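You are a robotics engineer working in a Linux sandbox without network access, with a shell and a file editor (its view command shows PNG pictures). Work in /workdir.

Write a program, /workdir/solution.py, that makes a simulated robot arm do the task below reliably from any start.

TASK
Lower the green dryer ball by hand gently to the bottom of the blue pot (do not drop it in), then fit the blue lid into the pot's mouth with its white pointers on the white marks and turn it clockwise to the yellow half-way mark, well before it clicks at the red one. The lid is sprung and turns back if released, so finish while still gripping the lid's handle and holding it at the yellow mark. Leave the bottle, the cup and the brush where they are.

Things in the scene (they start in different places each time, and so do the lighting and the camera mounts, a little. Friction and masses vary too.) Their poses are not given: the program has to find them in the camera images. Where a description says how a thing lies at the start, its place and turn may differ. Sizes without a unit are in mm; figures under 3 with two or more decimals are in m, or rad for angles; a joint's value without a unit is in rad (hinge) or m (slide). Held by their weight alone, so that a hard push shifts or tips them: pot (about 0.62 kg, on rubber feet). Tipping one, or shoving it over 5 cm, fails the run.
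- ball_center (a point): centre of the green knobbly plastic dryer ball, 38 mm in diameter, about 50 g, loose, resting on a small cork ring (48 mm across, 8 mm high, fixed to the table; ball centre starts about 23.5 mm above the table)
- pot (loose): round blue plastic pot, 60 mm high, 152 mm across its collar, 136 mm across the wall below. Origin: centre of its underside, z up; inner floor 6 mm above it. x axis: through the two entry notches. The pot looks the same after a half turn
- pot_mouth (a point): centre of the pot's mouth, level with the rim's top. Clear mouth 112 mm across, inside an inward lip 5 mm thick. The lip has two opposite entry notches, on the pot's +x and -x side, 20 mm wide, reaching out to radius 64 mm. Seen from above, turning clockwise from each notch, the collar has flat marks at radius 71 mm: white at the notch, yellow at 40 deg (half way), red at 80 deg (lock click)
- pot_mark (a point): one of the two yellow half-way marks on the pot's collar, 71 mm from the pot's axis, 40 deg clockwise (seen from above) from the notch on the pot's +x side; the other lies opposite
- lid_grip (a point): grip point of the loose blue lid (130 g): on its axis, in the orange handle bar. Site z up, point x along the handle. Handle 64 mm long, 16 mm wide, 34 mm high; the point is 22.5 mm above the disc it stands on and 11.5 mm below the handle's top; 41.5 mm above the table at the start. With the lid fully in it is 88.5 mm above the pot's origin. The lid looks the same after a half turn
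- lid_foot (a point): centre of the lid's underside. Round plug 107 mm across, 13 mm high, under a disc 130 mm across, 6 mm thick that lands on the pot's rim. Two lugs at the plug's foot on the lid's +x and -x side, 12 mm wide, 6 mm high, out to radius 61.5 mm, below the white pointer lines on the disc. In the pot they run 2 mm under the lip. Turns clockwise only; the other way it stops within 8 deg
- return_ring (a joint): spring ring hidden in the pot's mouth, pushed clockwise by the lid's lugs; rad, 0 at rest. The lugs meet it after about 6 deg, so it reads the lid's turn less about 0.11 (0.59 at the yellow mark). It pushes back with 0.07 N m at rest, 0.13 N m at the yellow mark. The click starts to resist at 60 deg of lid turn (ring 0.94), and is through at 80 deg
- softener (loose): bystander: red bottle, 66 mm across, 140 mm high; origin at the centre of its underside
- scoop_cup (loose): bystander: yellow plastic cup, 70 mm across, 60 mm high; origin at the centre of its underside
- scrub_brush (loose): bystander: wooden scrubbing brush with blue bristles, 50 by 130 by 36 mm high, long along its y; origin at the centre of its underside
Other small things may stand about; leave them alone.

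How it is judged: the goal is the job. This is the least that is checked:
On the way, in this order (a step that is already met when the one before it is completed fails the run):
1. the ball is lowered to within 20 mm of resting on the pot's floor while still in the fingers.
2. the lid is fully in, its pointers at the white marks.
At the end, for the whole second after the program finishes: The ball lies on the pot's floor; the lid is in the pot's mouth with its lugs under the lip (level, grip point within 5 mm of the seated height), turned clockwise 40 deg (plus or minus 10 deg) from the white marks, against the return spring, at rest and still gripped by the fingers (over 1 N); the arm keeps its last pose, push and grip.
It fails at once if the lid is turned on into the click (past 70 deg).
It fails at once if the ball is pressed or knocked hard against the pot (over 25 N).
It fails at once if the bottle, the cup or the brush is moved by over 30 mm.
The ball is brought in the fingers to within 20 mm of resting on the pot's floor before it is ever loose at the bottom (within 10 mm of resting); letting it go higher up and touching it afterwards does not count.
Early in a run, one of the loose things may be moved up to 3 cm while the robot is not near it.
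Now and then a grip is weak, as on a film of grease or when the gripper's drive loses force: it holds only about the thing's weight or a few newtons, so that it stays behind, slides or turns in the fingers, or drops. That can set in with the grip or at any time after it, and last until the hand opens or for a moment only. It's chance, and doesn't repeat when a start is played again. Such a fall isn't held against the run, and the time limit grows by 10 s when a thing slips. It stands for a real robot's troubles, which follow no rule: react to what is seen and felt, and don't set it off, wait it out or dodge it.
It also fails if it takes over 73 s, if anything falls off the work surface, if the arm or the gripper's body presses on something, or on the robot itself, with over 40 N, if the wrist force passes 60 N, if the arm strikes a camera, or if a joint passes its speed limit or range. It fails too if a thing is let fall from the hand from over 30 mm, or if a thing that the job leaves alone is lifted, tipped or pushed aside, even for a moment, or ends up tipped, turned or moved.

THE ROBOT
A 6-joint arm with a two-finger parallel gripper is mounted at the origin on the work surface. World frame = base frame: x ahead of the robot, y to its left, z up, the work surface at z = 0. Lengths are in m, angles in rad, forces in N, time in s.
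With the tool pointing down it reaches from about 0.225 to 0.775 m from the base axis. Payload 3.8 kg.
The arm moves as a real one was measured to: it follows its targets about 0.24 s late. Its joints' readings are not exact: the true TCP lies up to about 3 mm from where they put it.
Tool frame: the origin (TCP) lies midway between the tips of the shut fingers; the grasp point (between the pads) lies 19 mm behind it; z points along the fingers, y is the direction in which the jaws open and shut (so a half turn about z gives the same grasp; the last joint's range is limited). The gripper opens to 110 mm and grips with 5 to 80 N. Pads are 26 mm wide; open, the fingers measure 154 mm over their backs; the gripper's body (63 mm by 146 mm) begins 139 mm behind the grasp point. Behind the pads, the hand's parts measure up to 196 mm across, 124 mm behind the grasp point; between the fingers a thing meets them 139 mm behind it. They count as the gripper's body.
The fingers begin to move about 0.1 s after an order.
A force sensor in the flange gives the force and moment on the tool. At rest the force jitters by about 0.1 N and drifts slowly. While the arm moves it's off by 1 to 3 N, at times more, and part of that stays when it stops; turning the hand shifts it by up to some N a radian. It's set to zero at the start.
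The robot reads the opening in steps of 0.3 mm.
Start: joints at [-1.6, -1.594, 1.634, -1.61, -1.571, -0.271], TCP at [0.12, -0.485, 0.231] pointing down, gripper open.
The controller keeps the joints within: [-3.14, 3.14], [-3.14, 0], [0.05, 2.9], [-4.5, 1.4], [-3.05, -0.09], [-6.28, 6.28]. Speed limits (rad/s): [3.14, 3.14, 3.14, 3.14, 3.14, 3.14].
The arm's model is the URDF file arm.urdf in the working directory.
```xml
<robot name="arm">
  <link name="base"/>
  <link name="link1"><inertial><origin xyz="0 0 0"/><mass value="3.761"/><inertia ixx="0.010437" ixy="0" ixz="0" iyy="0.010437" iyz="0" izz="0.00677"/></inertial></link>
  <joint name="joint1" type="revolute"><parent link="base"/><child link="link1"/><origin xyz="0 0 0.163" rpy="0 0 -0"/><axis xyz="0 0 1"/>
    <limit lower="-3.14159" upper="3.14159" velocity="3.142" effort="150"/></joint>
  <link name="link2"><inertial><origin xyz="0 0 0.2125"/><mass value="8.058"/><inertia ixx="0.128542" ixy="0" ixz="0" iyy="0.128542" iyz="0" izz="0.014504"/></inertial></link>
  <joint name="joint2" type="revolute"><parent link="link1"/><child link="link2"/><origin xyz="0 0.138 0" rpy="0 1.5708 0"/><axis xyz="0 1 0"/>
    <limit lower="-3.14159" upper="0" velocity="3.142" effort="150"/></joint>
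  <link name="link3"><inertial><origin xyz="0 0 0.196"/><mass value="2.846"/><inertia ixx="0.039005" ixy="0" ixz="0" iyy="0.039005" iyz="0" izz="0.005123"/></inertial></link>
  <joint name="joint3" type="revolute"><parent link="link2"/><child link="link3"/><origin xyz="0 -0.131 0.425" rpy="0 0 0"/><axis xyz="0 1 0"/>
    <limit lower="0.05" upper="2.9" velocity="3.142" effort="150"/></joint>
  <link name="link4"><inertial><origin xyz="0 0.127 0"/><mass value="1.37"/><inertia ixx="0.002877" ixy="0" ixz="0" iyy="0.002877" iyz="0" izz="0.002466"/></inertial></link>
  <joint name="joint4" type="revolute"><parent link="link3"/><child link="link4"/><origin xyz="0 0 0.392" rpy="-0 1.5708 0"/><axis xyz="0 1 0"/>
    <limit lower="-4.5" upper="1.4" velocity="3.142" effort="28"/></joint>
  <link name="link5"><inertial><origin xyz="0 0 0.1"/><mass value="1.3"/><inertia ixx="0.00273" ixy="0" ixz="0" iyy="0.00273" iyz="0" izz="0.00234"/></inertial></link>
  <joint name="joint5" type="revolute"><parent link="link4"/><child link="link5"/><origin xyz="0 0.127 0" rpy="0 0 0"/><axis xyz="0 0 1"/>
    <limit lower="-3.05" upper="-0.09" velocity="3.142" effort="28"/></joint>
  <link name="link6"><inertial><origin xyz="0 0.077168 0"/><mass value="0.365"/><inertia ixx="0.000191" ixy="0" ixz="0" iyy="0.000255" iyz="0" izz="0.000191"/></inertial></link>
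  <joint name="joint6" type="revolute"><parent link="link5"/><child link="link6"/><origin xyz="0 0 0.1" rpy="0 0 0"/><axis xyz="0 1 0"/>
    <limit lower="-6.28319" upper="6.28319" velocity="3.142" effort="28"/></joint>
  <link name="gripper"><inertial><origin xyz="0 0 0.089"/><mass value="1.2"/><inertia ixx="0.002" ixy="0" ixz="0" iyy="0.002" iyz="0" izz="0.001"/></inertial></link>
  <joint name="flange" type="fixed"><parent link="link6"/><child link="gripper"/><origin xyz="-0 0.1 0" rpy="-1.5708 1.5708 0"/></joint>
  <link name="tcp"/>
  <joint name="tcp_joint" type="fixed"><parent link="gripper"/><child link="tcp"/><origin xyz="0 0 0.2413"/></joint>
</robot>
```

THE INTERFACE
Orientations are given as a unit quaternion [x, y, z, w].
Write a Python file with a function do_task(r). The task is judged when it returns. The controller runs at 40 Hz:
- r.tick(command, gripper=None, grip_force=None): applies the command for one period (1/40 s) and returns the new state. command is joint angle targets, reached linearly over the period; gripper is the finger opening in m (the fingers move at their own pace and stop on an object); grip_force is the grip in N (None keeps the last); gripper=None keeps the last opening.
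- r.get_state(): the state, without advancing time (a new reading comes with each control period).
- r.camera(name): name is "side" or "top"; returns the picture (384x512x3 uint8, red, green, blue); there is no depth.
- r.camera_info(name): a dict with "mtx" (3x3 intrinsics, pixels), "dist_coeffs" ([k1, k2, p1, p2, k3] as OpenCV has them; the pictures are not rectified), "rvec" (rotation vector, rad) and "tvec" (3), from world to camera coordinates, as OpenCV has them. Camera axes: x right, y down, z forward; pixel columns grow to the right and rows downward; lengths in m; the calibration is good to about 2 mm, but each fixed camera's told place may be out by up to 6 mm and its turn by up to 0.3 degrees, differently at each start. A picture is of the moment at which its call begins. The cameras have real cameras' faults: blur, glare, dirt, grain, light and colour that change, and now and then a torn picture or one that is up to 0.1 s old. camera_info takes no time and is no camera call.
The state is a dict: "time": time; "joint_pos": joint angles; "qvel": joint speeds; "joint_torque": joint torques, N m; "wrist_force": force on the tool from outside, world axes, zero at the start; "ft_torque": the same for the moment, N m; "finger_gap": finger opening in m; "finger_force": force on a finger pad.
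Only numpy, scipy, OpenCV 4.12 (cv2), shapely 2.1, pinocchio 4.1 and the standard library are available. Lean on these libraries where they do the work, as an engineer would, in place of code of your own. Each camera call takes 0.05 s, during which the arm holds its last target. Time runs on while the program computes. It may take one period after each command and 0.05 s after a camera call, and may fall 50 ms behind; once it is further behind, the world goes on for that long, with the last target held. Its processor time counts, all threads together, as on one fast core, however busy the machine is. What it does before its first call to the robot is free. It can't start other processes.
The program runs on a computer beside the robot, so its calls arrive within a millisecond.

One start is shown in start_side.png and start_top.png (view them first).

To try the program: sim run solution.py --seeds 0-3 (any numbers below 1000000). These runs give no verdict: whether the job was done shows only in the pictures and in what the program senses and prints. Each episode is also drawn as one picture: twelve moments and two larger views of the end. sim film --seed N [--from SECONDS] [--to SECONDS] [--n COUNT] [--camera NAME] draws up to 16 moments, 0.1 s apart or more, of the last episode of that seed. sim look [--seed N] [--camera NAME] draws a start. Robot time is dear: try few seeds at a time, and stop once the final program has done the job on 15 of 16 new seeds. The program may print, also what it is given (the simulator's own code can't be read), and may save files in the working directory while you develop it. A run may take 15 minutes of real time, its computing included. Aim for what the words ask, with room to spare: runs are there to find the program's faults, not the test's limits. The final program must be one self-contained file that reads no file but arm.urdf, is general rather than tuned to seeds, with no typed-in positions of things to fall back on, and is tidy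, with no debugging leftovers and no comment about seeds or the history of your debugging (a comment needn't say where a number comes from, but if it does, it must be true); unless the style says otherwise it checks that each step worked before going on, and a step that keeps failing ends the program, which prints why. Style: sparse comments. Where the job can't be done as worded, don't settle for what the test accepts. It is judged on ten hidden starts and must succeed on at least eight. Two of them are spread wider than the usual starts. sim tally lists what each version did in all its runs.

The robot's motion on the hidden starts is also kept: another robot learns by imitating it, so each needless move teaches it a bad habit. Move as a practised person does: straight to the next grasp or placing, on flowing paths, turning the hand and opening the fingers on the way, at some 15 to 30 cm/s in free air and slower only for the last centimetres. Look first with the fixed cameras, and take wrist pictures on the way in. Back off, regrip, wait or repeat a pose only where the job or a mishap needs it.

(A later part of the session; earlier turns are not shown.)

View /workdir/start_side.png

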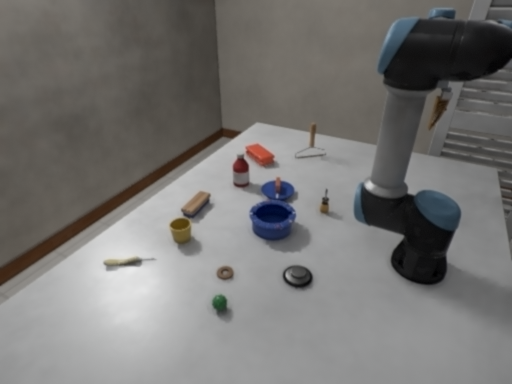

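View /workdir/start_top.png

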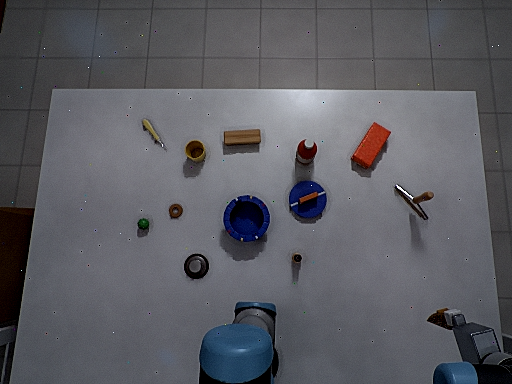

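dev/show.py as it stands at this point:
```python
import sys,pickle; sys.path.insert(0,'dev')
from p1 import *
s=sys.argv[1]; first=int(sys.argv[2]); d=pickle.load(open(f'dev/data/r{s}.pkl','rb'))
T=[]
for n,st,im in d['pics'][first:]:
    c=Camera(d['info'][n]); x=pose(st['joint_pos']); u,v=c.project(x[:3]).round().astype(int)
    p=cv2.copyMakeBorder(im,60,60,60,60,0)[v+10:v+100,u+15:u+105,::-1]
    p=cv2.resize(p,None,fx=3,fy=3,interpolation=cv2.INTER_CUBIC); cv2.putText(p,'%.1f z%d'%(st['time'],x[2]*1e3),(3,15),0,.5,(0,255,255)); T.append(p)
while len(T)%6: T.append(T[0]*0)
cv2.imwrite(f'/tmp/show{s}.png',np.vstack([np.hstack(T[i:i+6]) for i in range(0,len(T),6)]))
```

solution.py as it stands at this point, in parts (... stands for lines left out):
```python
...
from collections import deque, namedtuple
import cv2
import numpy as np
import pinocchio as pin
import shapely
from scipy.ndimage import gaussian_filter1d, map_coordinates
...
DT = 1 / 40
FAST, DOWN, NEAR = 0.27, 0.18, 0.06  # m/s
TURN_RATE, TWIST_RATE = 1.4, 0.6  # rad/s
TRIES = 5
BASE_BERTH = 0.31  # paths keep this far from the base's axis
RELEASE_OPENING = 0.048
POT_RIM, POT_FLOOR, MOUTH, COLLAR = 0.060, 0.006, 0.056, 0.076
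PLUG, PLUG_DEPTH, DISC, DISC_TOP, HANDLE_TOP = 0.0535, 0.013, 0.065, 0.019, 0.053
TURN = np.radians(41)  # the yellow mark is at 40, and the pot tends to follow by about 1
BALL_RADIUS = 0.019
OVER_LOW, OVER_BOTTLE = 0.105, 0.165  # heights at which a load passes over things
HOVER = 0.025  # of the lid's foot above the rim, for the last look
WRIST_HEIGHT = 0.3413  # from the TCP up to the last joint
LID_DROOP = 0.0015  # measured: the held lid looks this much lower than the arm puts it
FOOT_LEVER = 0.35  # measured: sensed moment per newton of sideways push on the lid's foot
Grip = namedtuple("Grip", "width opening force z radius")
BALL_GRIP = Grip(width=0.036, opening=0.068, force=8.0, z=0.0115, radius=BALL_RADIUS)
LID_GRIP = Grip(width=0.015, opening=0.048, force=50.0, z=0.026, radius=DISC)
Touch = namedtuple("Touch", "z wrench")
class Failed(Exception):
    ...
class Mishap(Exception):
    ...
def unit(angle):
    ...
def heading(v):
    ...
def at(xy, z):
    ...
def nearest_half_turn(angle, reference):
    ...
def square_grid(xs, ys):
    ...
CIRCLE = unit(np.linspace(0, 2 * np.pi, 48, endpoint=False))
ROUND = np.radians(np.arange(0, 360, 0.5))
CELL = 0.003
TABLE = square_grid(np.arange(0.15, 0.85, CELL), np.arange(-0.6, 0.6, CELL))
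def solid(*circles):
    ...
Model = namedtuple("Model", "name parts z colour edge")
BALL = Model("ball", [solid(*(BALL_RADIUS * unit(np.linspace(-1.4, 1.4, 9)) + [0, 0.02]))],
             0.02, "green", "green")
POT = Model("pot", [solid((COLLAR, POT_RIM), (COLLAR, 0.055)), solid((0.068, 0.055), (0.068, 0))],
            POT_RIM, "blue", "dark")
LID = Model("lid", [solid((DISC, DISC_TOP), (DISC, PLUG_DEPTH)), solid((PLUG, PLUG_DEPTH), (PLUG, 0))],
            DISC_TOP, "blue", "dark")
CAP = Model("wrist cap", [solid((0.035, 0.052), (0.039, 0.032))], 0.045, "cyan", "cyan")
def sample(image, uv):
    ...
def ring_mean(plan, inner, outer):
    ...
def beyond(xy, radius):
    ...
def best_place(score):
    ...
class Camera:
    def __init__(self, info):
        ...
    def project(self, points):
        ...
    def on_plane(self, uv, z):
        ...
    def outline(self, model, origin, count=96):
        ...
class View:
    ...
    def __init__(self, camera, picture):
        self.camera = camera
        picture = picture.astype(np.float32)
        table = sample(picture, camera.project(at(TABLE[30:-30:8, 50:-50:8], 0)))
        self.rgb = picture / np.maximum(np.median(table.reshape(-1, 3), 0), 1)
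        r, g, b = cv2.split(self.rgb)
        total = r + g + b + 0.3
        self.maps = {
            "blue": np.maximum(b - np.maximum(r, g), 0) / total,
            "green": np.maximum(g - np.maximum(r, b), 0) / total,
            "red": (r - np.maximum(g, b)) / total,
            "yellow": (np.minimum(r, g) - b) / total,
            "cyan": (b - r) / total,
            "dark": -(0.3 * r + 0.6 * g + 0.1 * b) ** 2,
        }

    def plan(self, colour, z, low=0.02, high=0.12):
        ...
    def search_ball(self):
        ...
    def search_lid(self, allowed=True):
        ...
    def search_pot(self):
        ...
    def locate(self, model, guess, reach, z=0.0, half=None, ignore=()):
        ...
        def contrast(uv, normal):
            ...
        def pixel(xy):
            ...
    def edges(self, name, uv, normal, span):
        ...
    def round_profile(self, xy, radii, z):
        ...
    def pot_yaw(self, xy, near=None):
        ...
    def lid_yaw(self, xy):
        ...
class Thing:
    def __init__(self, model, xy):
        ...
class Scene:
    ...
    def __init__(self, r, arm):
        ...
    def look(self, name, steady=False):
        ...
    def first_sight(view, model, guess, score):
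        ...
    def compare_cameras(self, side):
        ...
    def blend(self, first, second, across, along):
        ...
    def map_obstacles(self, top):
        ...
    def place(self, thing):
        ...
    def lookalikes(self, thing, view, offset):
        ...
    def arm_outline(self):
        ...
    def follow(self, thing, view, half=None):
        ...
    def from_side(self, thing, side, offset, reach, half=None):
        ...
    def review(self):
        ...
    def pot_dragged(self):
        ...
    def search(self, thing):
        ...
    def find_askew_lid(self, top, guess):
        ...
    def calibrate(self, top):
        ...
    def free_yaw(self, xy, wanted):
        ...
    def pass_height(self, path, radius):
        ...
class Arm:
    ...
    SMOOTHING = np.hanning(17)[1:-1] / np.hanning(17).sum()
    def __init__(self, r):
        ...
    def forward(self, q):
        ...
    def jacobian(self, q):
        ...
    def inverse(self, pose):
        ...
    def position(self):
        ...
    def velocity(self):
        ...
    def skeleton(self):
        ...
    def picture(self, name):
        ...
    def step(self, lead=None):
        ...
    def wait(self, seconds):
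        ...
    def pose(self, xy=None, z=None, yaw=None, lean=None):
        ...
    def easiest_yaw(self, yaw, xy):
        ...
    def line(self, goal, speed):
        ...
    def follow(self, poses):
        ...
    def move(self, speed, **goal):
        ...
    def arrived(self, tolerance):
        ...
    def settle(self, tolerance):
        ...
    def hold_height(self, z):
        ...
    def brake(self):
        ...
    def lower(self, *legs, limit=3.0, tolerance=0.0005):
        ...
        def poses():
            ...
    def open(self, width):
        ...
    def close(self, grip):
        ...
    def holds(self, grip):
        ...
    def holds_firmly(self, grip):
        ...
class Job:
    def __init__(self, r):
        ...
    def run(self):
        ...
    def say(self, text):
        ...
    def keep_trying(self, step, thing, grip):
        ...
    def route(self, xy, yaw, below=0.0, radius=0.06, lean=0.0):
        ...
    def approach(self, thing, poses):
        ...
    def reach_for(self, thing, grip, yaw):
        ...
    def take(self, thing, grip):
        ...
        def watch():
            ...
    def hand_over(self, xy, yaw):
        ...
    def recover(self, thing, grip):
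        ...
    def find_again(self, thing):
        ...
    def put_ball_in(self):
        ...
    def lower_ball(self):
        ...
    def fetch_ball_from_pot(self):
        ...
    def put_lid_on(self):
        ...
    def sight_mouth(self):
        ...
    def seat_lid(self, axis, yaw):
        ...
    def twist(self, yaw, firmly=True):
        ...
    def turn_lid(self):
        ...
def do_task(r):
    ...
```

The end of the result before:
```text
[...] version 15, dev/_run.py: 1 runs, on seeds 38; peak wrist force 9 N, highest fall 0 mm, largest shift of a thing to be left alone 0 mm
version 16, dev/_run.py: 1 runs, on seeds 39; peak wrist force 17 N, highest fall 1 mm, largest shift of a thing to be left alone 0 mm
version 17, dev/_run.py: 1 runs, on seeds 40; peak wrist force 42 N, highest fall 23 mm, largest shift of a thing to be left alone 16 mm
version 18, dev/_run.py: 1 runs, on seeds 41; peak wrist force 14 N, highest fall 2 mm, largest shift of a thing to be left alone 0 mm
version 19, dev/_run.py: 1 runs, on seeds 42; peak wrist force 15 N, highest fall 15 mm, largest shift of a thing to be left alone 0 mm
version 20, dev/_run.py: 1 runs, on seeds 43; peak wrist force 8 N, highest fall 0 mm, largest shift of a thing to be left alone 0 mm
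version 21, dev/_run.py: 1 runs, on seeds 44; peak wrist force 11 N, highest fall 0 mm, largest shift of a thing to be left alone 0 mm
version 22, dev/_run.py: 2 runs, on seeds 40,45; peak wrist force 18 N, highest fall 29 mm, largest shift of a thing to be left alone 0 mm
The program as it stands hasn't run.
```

```bash
cd /workdir && sed -n 294,614p solution.py
```

```text

    def compare_cameras(self, side):
        """Note how the side camera's places differ from the top camera's. Returns the usual difference."""
        offsets = {}
        for thing in (self.lid, self.pot):
            xy, seen = self.from_side(thing, side, np.zeros(2), 0.025)
            if seen > 0.45:
                offsets[thing] = xy - thing.xy
        usual = np.mean(list(offsets.values()) or [np.zeros(2)], 0)
        for thing in (self.lid, self.pot):
            thing.side_offset = offsets.get(thing, usual)
        self.sight_line = heading(self.pot.xy - side.camera.pos[:2])
        self.error = -self.blend(np.zeros(2), usual, across=0.5, along=0.22)
        # Only the far edge of the held lid will show, so range is taken from the pot's far edge too.
        xy, seen = side.locate(POT, self.pot.xy + self.pot.side_offset, 0.0025, half="far")
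        self.rim_offset = self.blend(self.pot.side_offset, xy - self.pot.xy, 0, 1) if seen > 0.4 else None
        return usual

    def blend(self, first, second, across, along):
        """Mix in shares of a second estimate, across and along the side camera's line of sight."""
        axes = unit(self.sight_line + np.array([np.pi / 2, 0]))
        return first + (axes @ (second - first) * [across, along]) @ axes

    def map_obstacles(self, top):
        taken = np.max([top.plan(c, 0.03) for c in ("blue", "red", "yellow")], 0) > 0.5
        taken |= top.plan("dark", 0.03, -0.2, 0.0) > 0.6
        free = ~(taken & beyond(self.ball.xy, 0.03))
        self.room = cv2.distanceTransform(free.astype(np.uint8), cv2.DIST_L2, 5) * CELL
        red = ring_mean(top.plan("red", 0.09, 0.08, 0.2) * (1 - top.plan("yellow", 0.09, 0.0, 0.06)), 0, 0.008)
        red *= beyond(self.lid.xy, 0.05) & beyond(self.pot.xy, 0.07)
        self.bottle = shapely.multipoints(TABLE[red > 0.6])

    def place(self, thing):
        return thing.xy - self.error

    def lookalikes(self, thing, view, offset):
        """The outline of the other blue thing, which must not be taken for this one."""
        other = {self.lid: self.pot, self.pot: self.lid}.get(thing)
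        return [view.camera.outline(other.model, at(other.xy + offset, other.z))[0]] if other else []

    def arm_outline(self):
        return shapely.LineString(self.cameras["top"].project(self.arm.skeleton())).buffer(28)

    def follow(self, thing, view, half=None):
        """Take note if a thing has been moved. Returns whether it was seen."""
        if thing.z:
            return False
        if view.camera is self.cameras["top"]:
            ignore = self.lookalikes(thing, view, 0) + [self.arm_outline().exterior.coords]
            xy, seen = view.locate(thing.model, thing.xy, 0.04, ignore=ignore)
            if seen > 0.85 and thing is not self.ball:
                thing.yaw = view.pot_yaw(xy) if thing is self.pot else view.lid_yaw(xy)
            moved = seen > 0.85 or np.linalg.norm(xy - thing.xy) > 0.0025
        else:
            xy, seen = self.from_side(thing, view, thing.side_offset, 0.04, half)
            moved = np.linalg.norm(self.blend(np.zeros(2), xy - thing.xy, across=1, along=0.5)) > 0.0055
        if moved and seen > 0.5:
            thing.xy = xy
        return seen > 0.5

    def from_side(self, thing, side, offset, reach, half=None):
        ignore = [] if half else self.lookalikes(thing, side, offset)
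        if thing is self.lid:
            half = "far"  # its near edge runs into its shadow
        xy, seen = side.locate(thing.model, thing.xy + offset, reach, half=half, ignore=ignore)
        return xy - offset, seen

    def review(self):
        """Bring the calibration, the pot and the lid up to date from above."""
        top = self.look("top")
        self.calibrate(top)
        self.follow(self.pot, top)
        self.follow(self.lid, top)
        return top

    def pot_dragged(self):
        """How far the pot has been turned clockwise."""
        yaw = self.look("side").pot_yaw(self.pot.xy + self.pot.side_offset, near=self.pot.yaw)
        return self.pot.yaw - nearest_half_turn(yaw, self.pot.yaw)

    def search(self, thing):
        """Look for a dropped thing anywhere. Returns whether it is in plain view."""
        top = self.look("top")
        xy, score = top.search_ball() if thing is self.ball else top.search_lid()
        outline = shapely.Polygon(top.camera.outline(thing.model, at(xy, 0))[0])
        if score < 0.45 or self.arm_outline().distance(outline) < 3:
            return False
        self.follow(self.pot, top)
        on_pot = np.linalg.norm(xy - self.pot.xy) < MOUTH
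        thing.z = POT_FLOOR if on_pot else 0.0
        thing.xy, seen = top.locate(thing.model, xy, 0.005, thing.z)
        if thing is self.lid:
            thing.yaw = top.lid_yaw(thing.xy)
            if np.linalg.norm(xy - self.pot.xy) < 0.135:
                self.find_askew_lid(top, xy)
        self.map_obstacles(top)
        return True

    def find_askew_lid(self, top, guess):
        """Place a lid that lies on or against the pot by its handle, from both cameras."""
        handle = TABLE[~beyond(guess, 0.045) & (top.plan("red", HANDLE_TOP) > 0.8)]
        if len(handle) < 30:
            raise Failed("the dropped lid does not lie handle up")
        uv = top.camera.project(at(handle.mean(0), HANDLE_TOP))
        tops = np.arange(HANDLE_TOP, HANDLE_TOP + POT_RIM + 0.02, 0.002)
        places = np.array([top.camera.on_plane(uv, z) for z in tops])
        side = self.look("side")
        middles = np.c_[places + self.pot.side_offset, tops - 0.017]
        red = sample(side.maps["red"], side.camera.project(middles))
        i = round(np.average(np.arange(len(tops)), weights=red >= red.max() - 0.3 * np.ptp(red)))
        self.lid.xy, self.lid.z = places[i], tops[i] - HANDLE_TOP
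        self.lid.yaw = heading(np.linalg.eigh(np.cov(handle.T))[1][:, 1])

    def calibrate(self, top):
        """Tie the top camera to the arm by the round cap above the wrist."""
        tcp, velocity = self.arm.position(), self.arm.velocity()[:2]
        xy, seen = top.locate(CAP, tcp[:2], 0.04, tcp[2] + WRIST_HEIGHT)
        change, ahead = xy - tcp[:2] - self.error, unit(heading(velocity))
        if np.linalg.norm(velocity) > 0.02 and abs(change @ ahead) > 0.008:  # an old picture
            change -= (change @ ahead) * ahead
        if seen > 0.55 and np.linalg.norm(change) < 0.02:
            self.error = self.error + change

    def free_yaw(self, xy, wanted):
        """The yaw nearest the wanted one that leaves the open fingers room."""
        finger = square_grid([-0.013, 0, 0.013], [-0.055, -0.045, -0.035, 0.035, 0.045, 0.055])
        turns = np.radians(np.arange(-90, 90, 5))
        points = xy + np.einsum("ijk,kab->aijb", finger, unit(wanted + turns + [[0], [np.pi / 2]]))
        room = sample(self.room, ((points - TABLE[0, 0]) / CELL)[..., ::-1]).min((1, 2))
        return wanted + turns[(np.minimum(room, 0.035) - 0.004 * np.abs(turns)).argmax()]

    def pass_height(self, path, radius):
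        near_bottle = shapely.dwithin(shapely.LineString(path), self.bottle, radius + 0.035)
        return OVER_BOTTLE if near_bottle else OVER_LOW


# ---------------------------------------------------------------- motion

class Arm:
    """A lead pose (x, y, z, yaw, lean) runs along straight lines; the arm is sent its running mean."""

    SMOOTHING = np.hanning(17)[1:-1] / np.hanning(17).sum()

    def __init__(self, r):
        self.r = r
        self.model = pin.buildModelFromUrdf("arm.urdf")
        self.data = self.model.createData()
        self.tcp = self.model.getFrameId("tcp")
        self.state = r.get_state()
        self.q = np.array(self.state["joint_pos"], float)
        start = self.forward(self.q)
        self.lead = np.r_[start.translation, heading(start.rotation[:, 0]), 0]
        self.trail = deque([self.lead] * len(self.SMOOTHING), len(self.SMOOTHING))
        self.wrenches = deque([np.zeros(6)] * 16, 16)
        self.periods_missed = 0
        self.opening = self.force = None
        self.watch = None

    def forward(self, q):
        pin.framesForwardKinematics(self.model, self.data, np.asarray(q, float))
        return self.data.oMf[self.tcp].copy()

    def jacobian(self, q):
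        return pin.computeFrameJacobian(self.model, self.data, q, self.tcp, pin.LOCAL_WORLD_ALIGNED)

    def inverse(self, pose):
        rotation = pin.rpy.rpyToMatrix(np.pi, pose[4], pose[3])
        q = self.q
        for _ in range(3):
            now = self.forward(q)
            miss = np.r_[pose[:3] - now.translation, pin.log3(rotation @ now.rotation.T)]
            q = q + np.linalg.solve(self.jacobian(q), miss)
        spare = np.minimum(q - self.model.lowerPositionLimit, self.model.upperPositionLimit - q)
        if spare.min() < 0.03 or np.abs(q - self.q).max() > 0.3:
            raise Failed("the way leads out of the arm's reach")
        return q

    def position(self):
        return self.forward(self.state["joint_pos"]).translation

    def velocity(self):
        return self.jacobian(np.asarray(self.state["joint_pos"], float))[:3] @ self.state["qvel"]

    def skeleton(self):
        tcp = self.position()
        return np.array([joint.translation for joint in self.data.oMi[2:]] + [tcp])

    def picture(self, name):
        picture = self.r.camera(name)
        self.state, self.periods_missed = self.r.get_state(), 2
        return picture

    def step(self, lead=None):
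        if lead is not None:
            self.lead = lead
        self.trail.append(self.lead)
        if self.periods_missed:  # they passed while a picture was taken
            self.periods_missed -= 1
            return
        self.q = self.inverse(self.SMOOTHING @ np.array(self.trail))
        self.state = self.r.tick(self.q, gripper=self.opening, grip_force=self.force)
        self.wrenches.append(np.r_[self.state["wrist_force"], self.state["ft_torque"]])
        if self.watch:
            self.watch()

    def wait(self, seconds):
        for _ in range(round(seconds / DT)):
            self.step()

    def pose(self, xy=None, z=None, yaw=None, lean=None):
        new = [*(self.lead[:2] if xy is None else xy), z, yaw, lean]
        return np.array([old if value is None else value for old, value in zip(self.lead, new)])

    def easiest_yaw(self, yaw, xy):
        """Of a yaw and its half turn, the one that turns the last joint least and keeps it off its limit."""
        carried = self.lead[3] + heading(xy) - heading(self.lead)
        yaw = nearest_half_turn(yaw, carried)
        last_joint = self.q[5] - (yaw - carried)
        return yaw + np.pi * np.sign(last_joint) * (abs(last_joint) > 5.2)

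    def line(self, goal, speed):
        change = np.abs(goal - self.lead)
        seconds = max(np.linalg.norm(change[:3]) / speed, change[3:].max() / TURN_RATE)
        return np.linspace(self.lead, goal, int(np.ceil(seconds / DT)) + 1)[1:]

    def follow(self, poses):
        for pose in poses:
            self.step(pose)

    def move(self, speed, **goal):
        self.follow(self.line(self.pose(**goal), speed))

    def arrived(self, tolerance):
        return np.linalg.norm(self.position() - self.lead[:3]) < tolerance

    def settle(self, tolerance):
        for _ in range(40):
            if self.arrived(tolerance):
                return
            self.step()

    def hold_height(self, z):
        """Change the height at once, without smoothing."""
        self.lead = self.pose(z=z)
        self.trail.extend([np.r_[pose[:2], z, pose[3:]] for pose in self.trail])

    def brake(self):
        """Stop rising or sinking as fast as the arm's lag allows. Returns the height."""
        z = self.position()[2]
        self.hold_height(z - np.clip(0.3 * self.velocity()[2], -0.02, 0.0))
        self.wait(4 * DT)
        self.hold_height(z + 0.0006)
        return z

    def lower(self, *legs, limit=3.0, tolerance=0.0005):
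        """Follow (speed, goal) legs down, and stop on touching something. Returns the touch or None."""
        def poses():
            for speed, goal in legs:
                yield from self.line(self.pose(**goal), speed)
            for _ in range(40):
                if not self.arrived(tolerance):
                    yield self.lead

        for pose in poses():
            self.step(pose)
            zero = np.median(list(self.wrenches)[:-3], 0)  # the sensor's own zero wanders
            if self.wrenches[-1][2] - zero[2] > limit + 30 * np.linalg.norm(self.velocity()):
                z = self.brake()
                return Touch(z, np.mean(list(self.wrenches)[-5:], 0) - zero)
        return None

    def open(self, width):
        self.watch, self.opening = None, width
        for _ in range(20):
            if self.state["finger_gap"] > width - 0.004:
                return
            self.step()

    def close(self, grip):
        """Close softly. Returns whether the fingers stopped at the expected width."""
        self.force = grip.force
        for width in np.arange(self.state["finger_gap"], grip.width - 0.002, -0.12 * DT):
            self.opening = width
            self.step()
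        self.opening = 0.0
        for _ in range(12):
            self.step()
            if self.state["finger_force"] > 0.8 * grip.force:
                break
        return abs(self.state["finger_gap"] - grip.width) < 0.005

    def holds(self, grip):
        return self.opening == 0 and self.state["finger_gap"] > 0.7 * grip.width

    def holds_firmly(self, grip):
        return self.holds(grip) and self.state["finger_force"] > 0.75 * grip.force


# ---------------------------------------------------------------- the job

class Job:
    def __init__(self, r):
        self.arm = Arm(r)
        self.scene = Scene(r, self.arm)
        self.home = self.arm.lead
        self.grasp = None  # pose of the last grasp
        self.along = 0.0  # from the TCP to the middle of the held thing, along the pads
        self.lid_stand = None  # where the lid last stood flat
        self.grip_faltered = self.lid_doubted = False
        self.error_at_pot = None

    def run(self):
        self.keep_trying(self.put_ball_in, self.scene.ball, BALL_GRIP)
        self.keep_trying(self.put_lid_on, self.scene.lid, LID_GRIP)
        self.say("done: holding the lid at the yellow mark")

    def say(self, text):
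        print(f"{self.arm.state['time']:5.1f} s: {text}")

    def keep_trying(self, step, thing, grip):
        for _ in range(TRIES):
```

```bash
cd /workdir && python3 - <<'E'
s=open('solution.py').read()
a='''        red = ring_mean(top.plan("red", 0.09, 0.08, 0.2) * (1 - top.plan("yellow", 0.09, 0.0, 0.06)), 0, 0.008)
        red *= beyond(self.lid.xy, 0.05) & beyond(self.pot.xy, 0.07)
        self.bottle = shapely.multipoints(TABLE[red > 0.6])
'''
b='''        crimson = ring_mean(top.plan("crimson", 0.09, 0.03), 0, 0.012)
        crimson *= beyond(self.lid.xy, 0.05) & beyond(self.pot.xy, 0.07)
        self.bottle = shapely.multipoints(TABLE[crimson > 0.65])
'''
assert a in s; s=s.replace(a,b)
a='''            "dark": -(0.3 * r + 0.6 * g + 0.1 * b) ** 2,
        }
'''
b=a+'''        self.maps["crimson"] = self.maps["red"] - np.maximum(self.maps["yellow"], 0)
'''
assert a in s; s=s.replace(a,b)
open('solution.py','w').write(s)
E
cat > dev/t18.py <<'E'
import sys,pickle; sys.path.insert(0,'.')
from solution import *
C=[]
for s in range(3,46):
    d=pickle.load(open(f'dev/data/r{s}.pkl','rb')); P=d['pics']; top=View(Camera(d['info']['top']),np.median([P[i][2] for i in range(3)],0))
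    p=top.search_pot()[0]; l=top.search_lid(beyond(p,.12))[0]
    m=ring_mean(top.plan('crimson',.09,.03),0,.012)*(beyond(l,.05)&beyond(p,.07))>.65
    n,lab,st,_=cv2.connectedComponentsWithStats(m.astype(np.uint8)); C.append((s,sorted(st[1:,4].tolist())[::-1]))
print(C)
E
python3 dev/t18.py
```

```text
[(3, [255]), (4, [1125, 265, 58]), (5, [1121, 260]), (6, [1126, 262]), (7, [272]), (8, [1193, 269]), (9, [1101, 237]), (10, [1112, 245]), (11, [1054, 236]), (12, [1121, 271]), (13, [1141, 256]), (14, [1073, 245]), (15, [1039, 264]), (16, [1105, 263]), (17, [1120, 236]), (18, [1085, 247]), (19, [1222, 242, 71]), (20, [1129, 241]), (21, [1155, 263]), (22, [1116, 274, 19, 2]), (23, [1074, 272, 98, 36, 27, 25]), (24, [1106, 239]), (25, [1033, 280]), (26, [1124, 258]), (27, [255, 77]), (28, [1075, 259, 174, 7, 3]), (29, [1092, 240, 7]), (30, [247, 1]), (31, [256]), (32, [1156, 256, 51]), (33, [1114, 238]), (34, [1067, 241, 5]), (35, [1136, 254]), (36, [216, 12]), (37, [1193, 254, 22, 21]), (38, [1048, 249]), (39, [1037]), (40, [1109, 249]), (41, [1105, 196, 48, 10]), (42, [1066, 285, 71]), (43, [1110, 255]), (44, [250]), (45, [1104, 245])]
```

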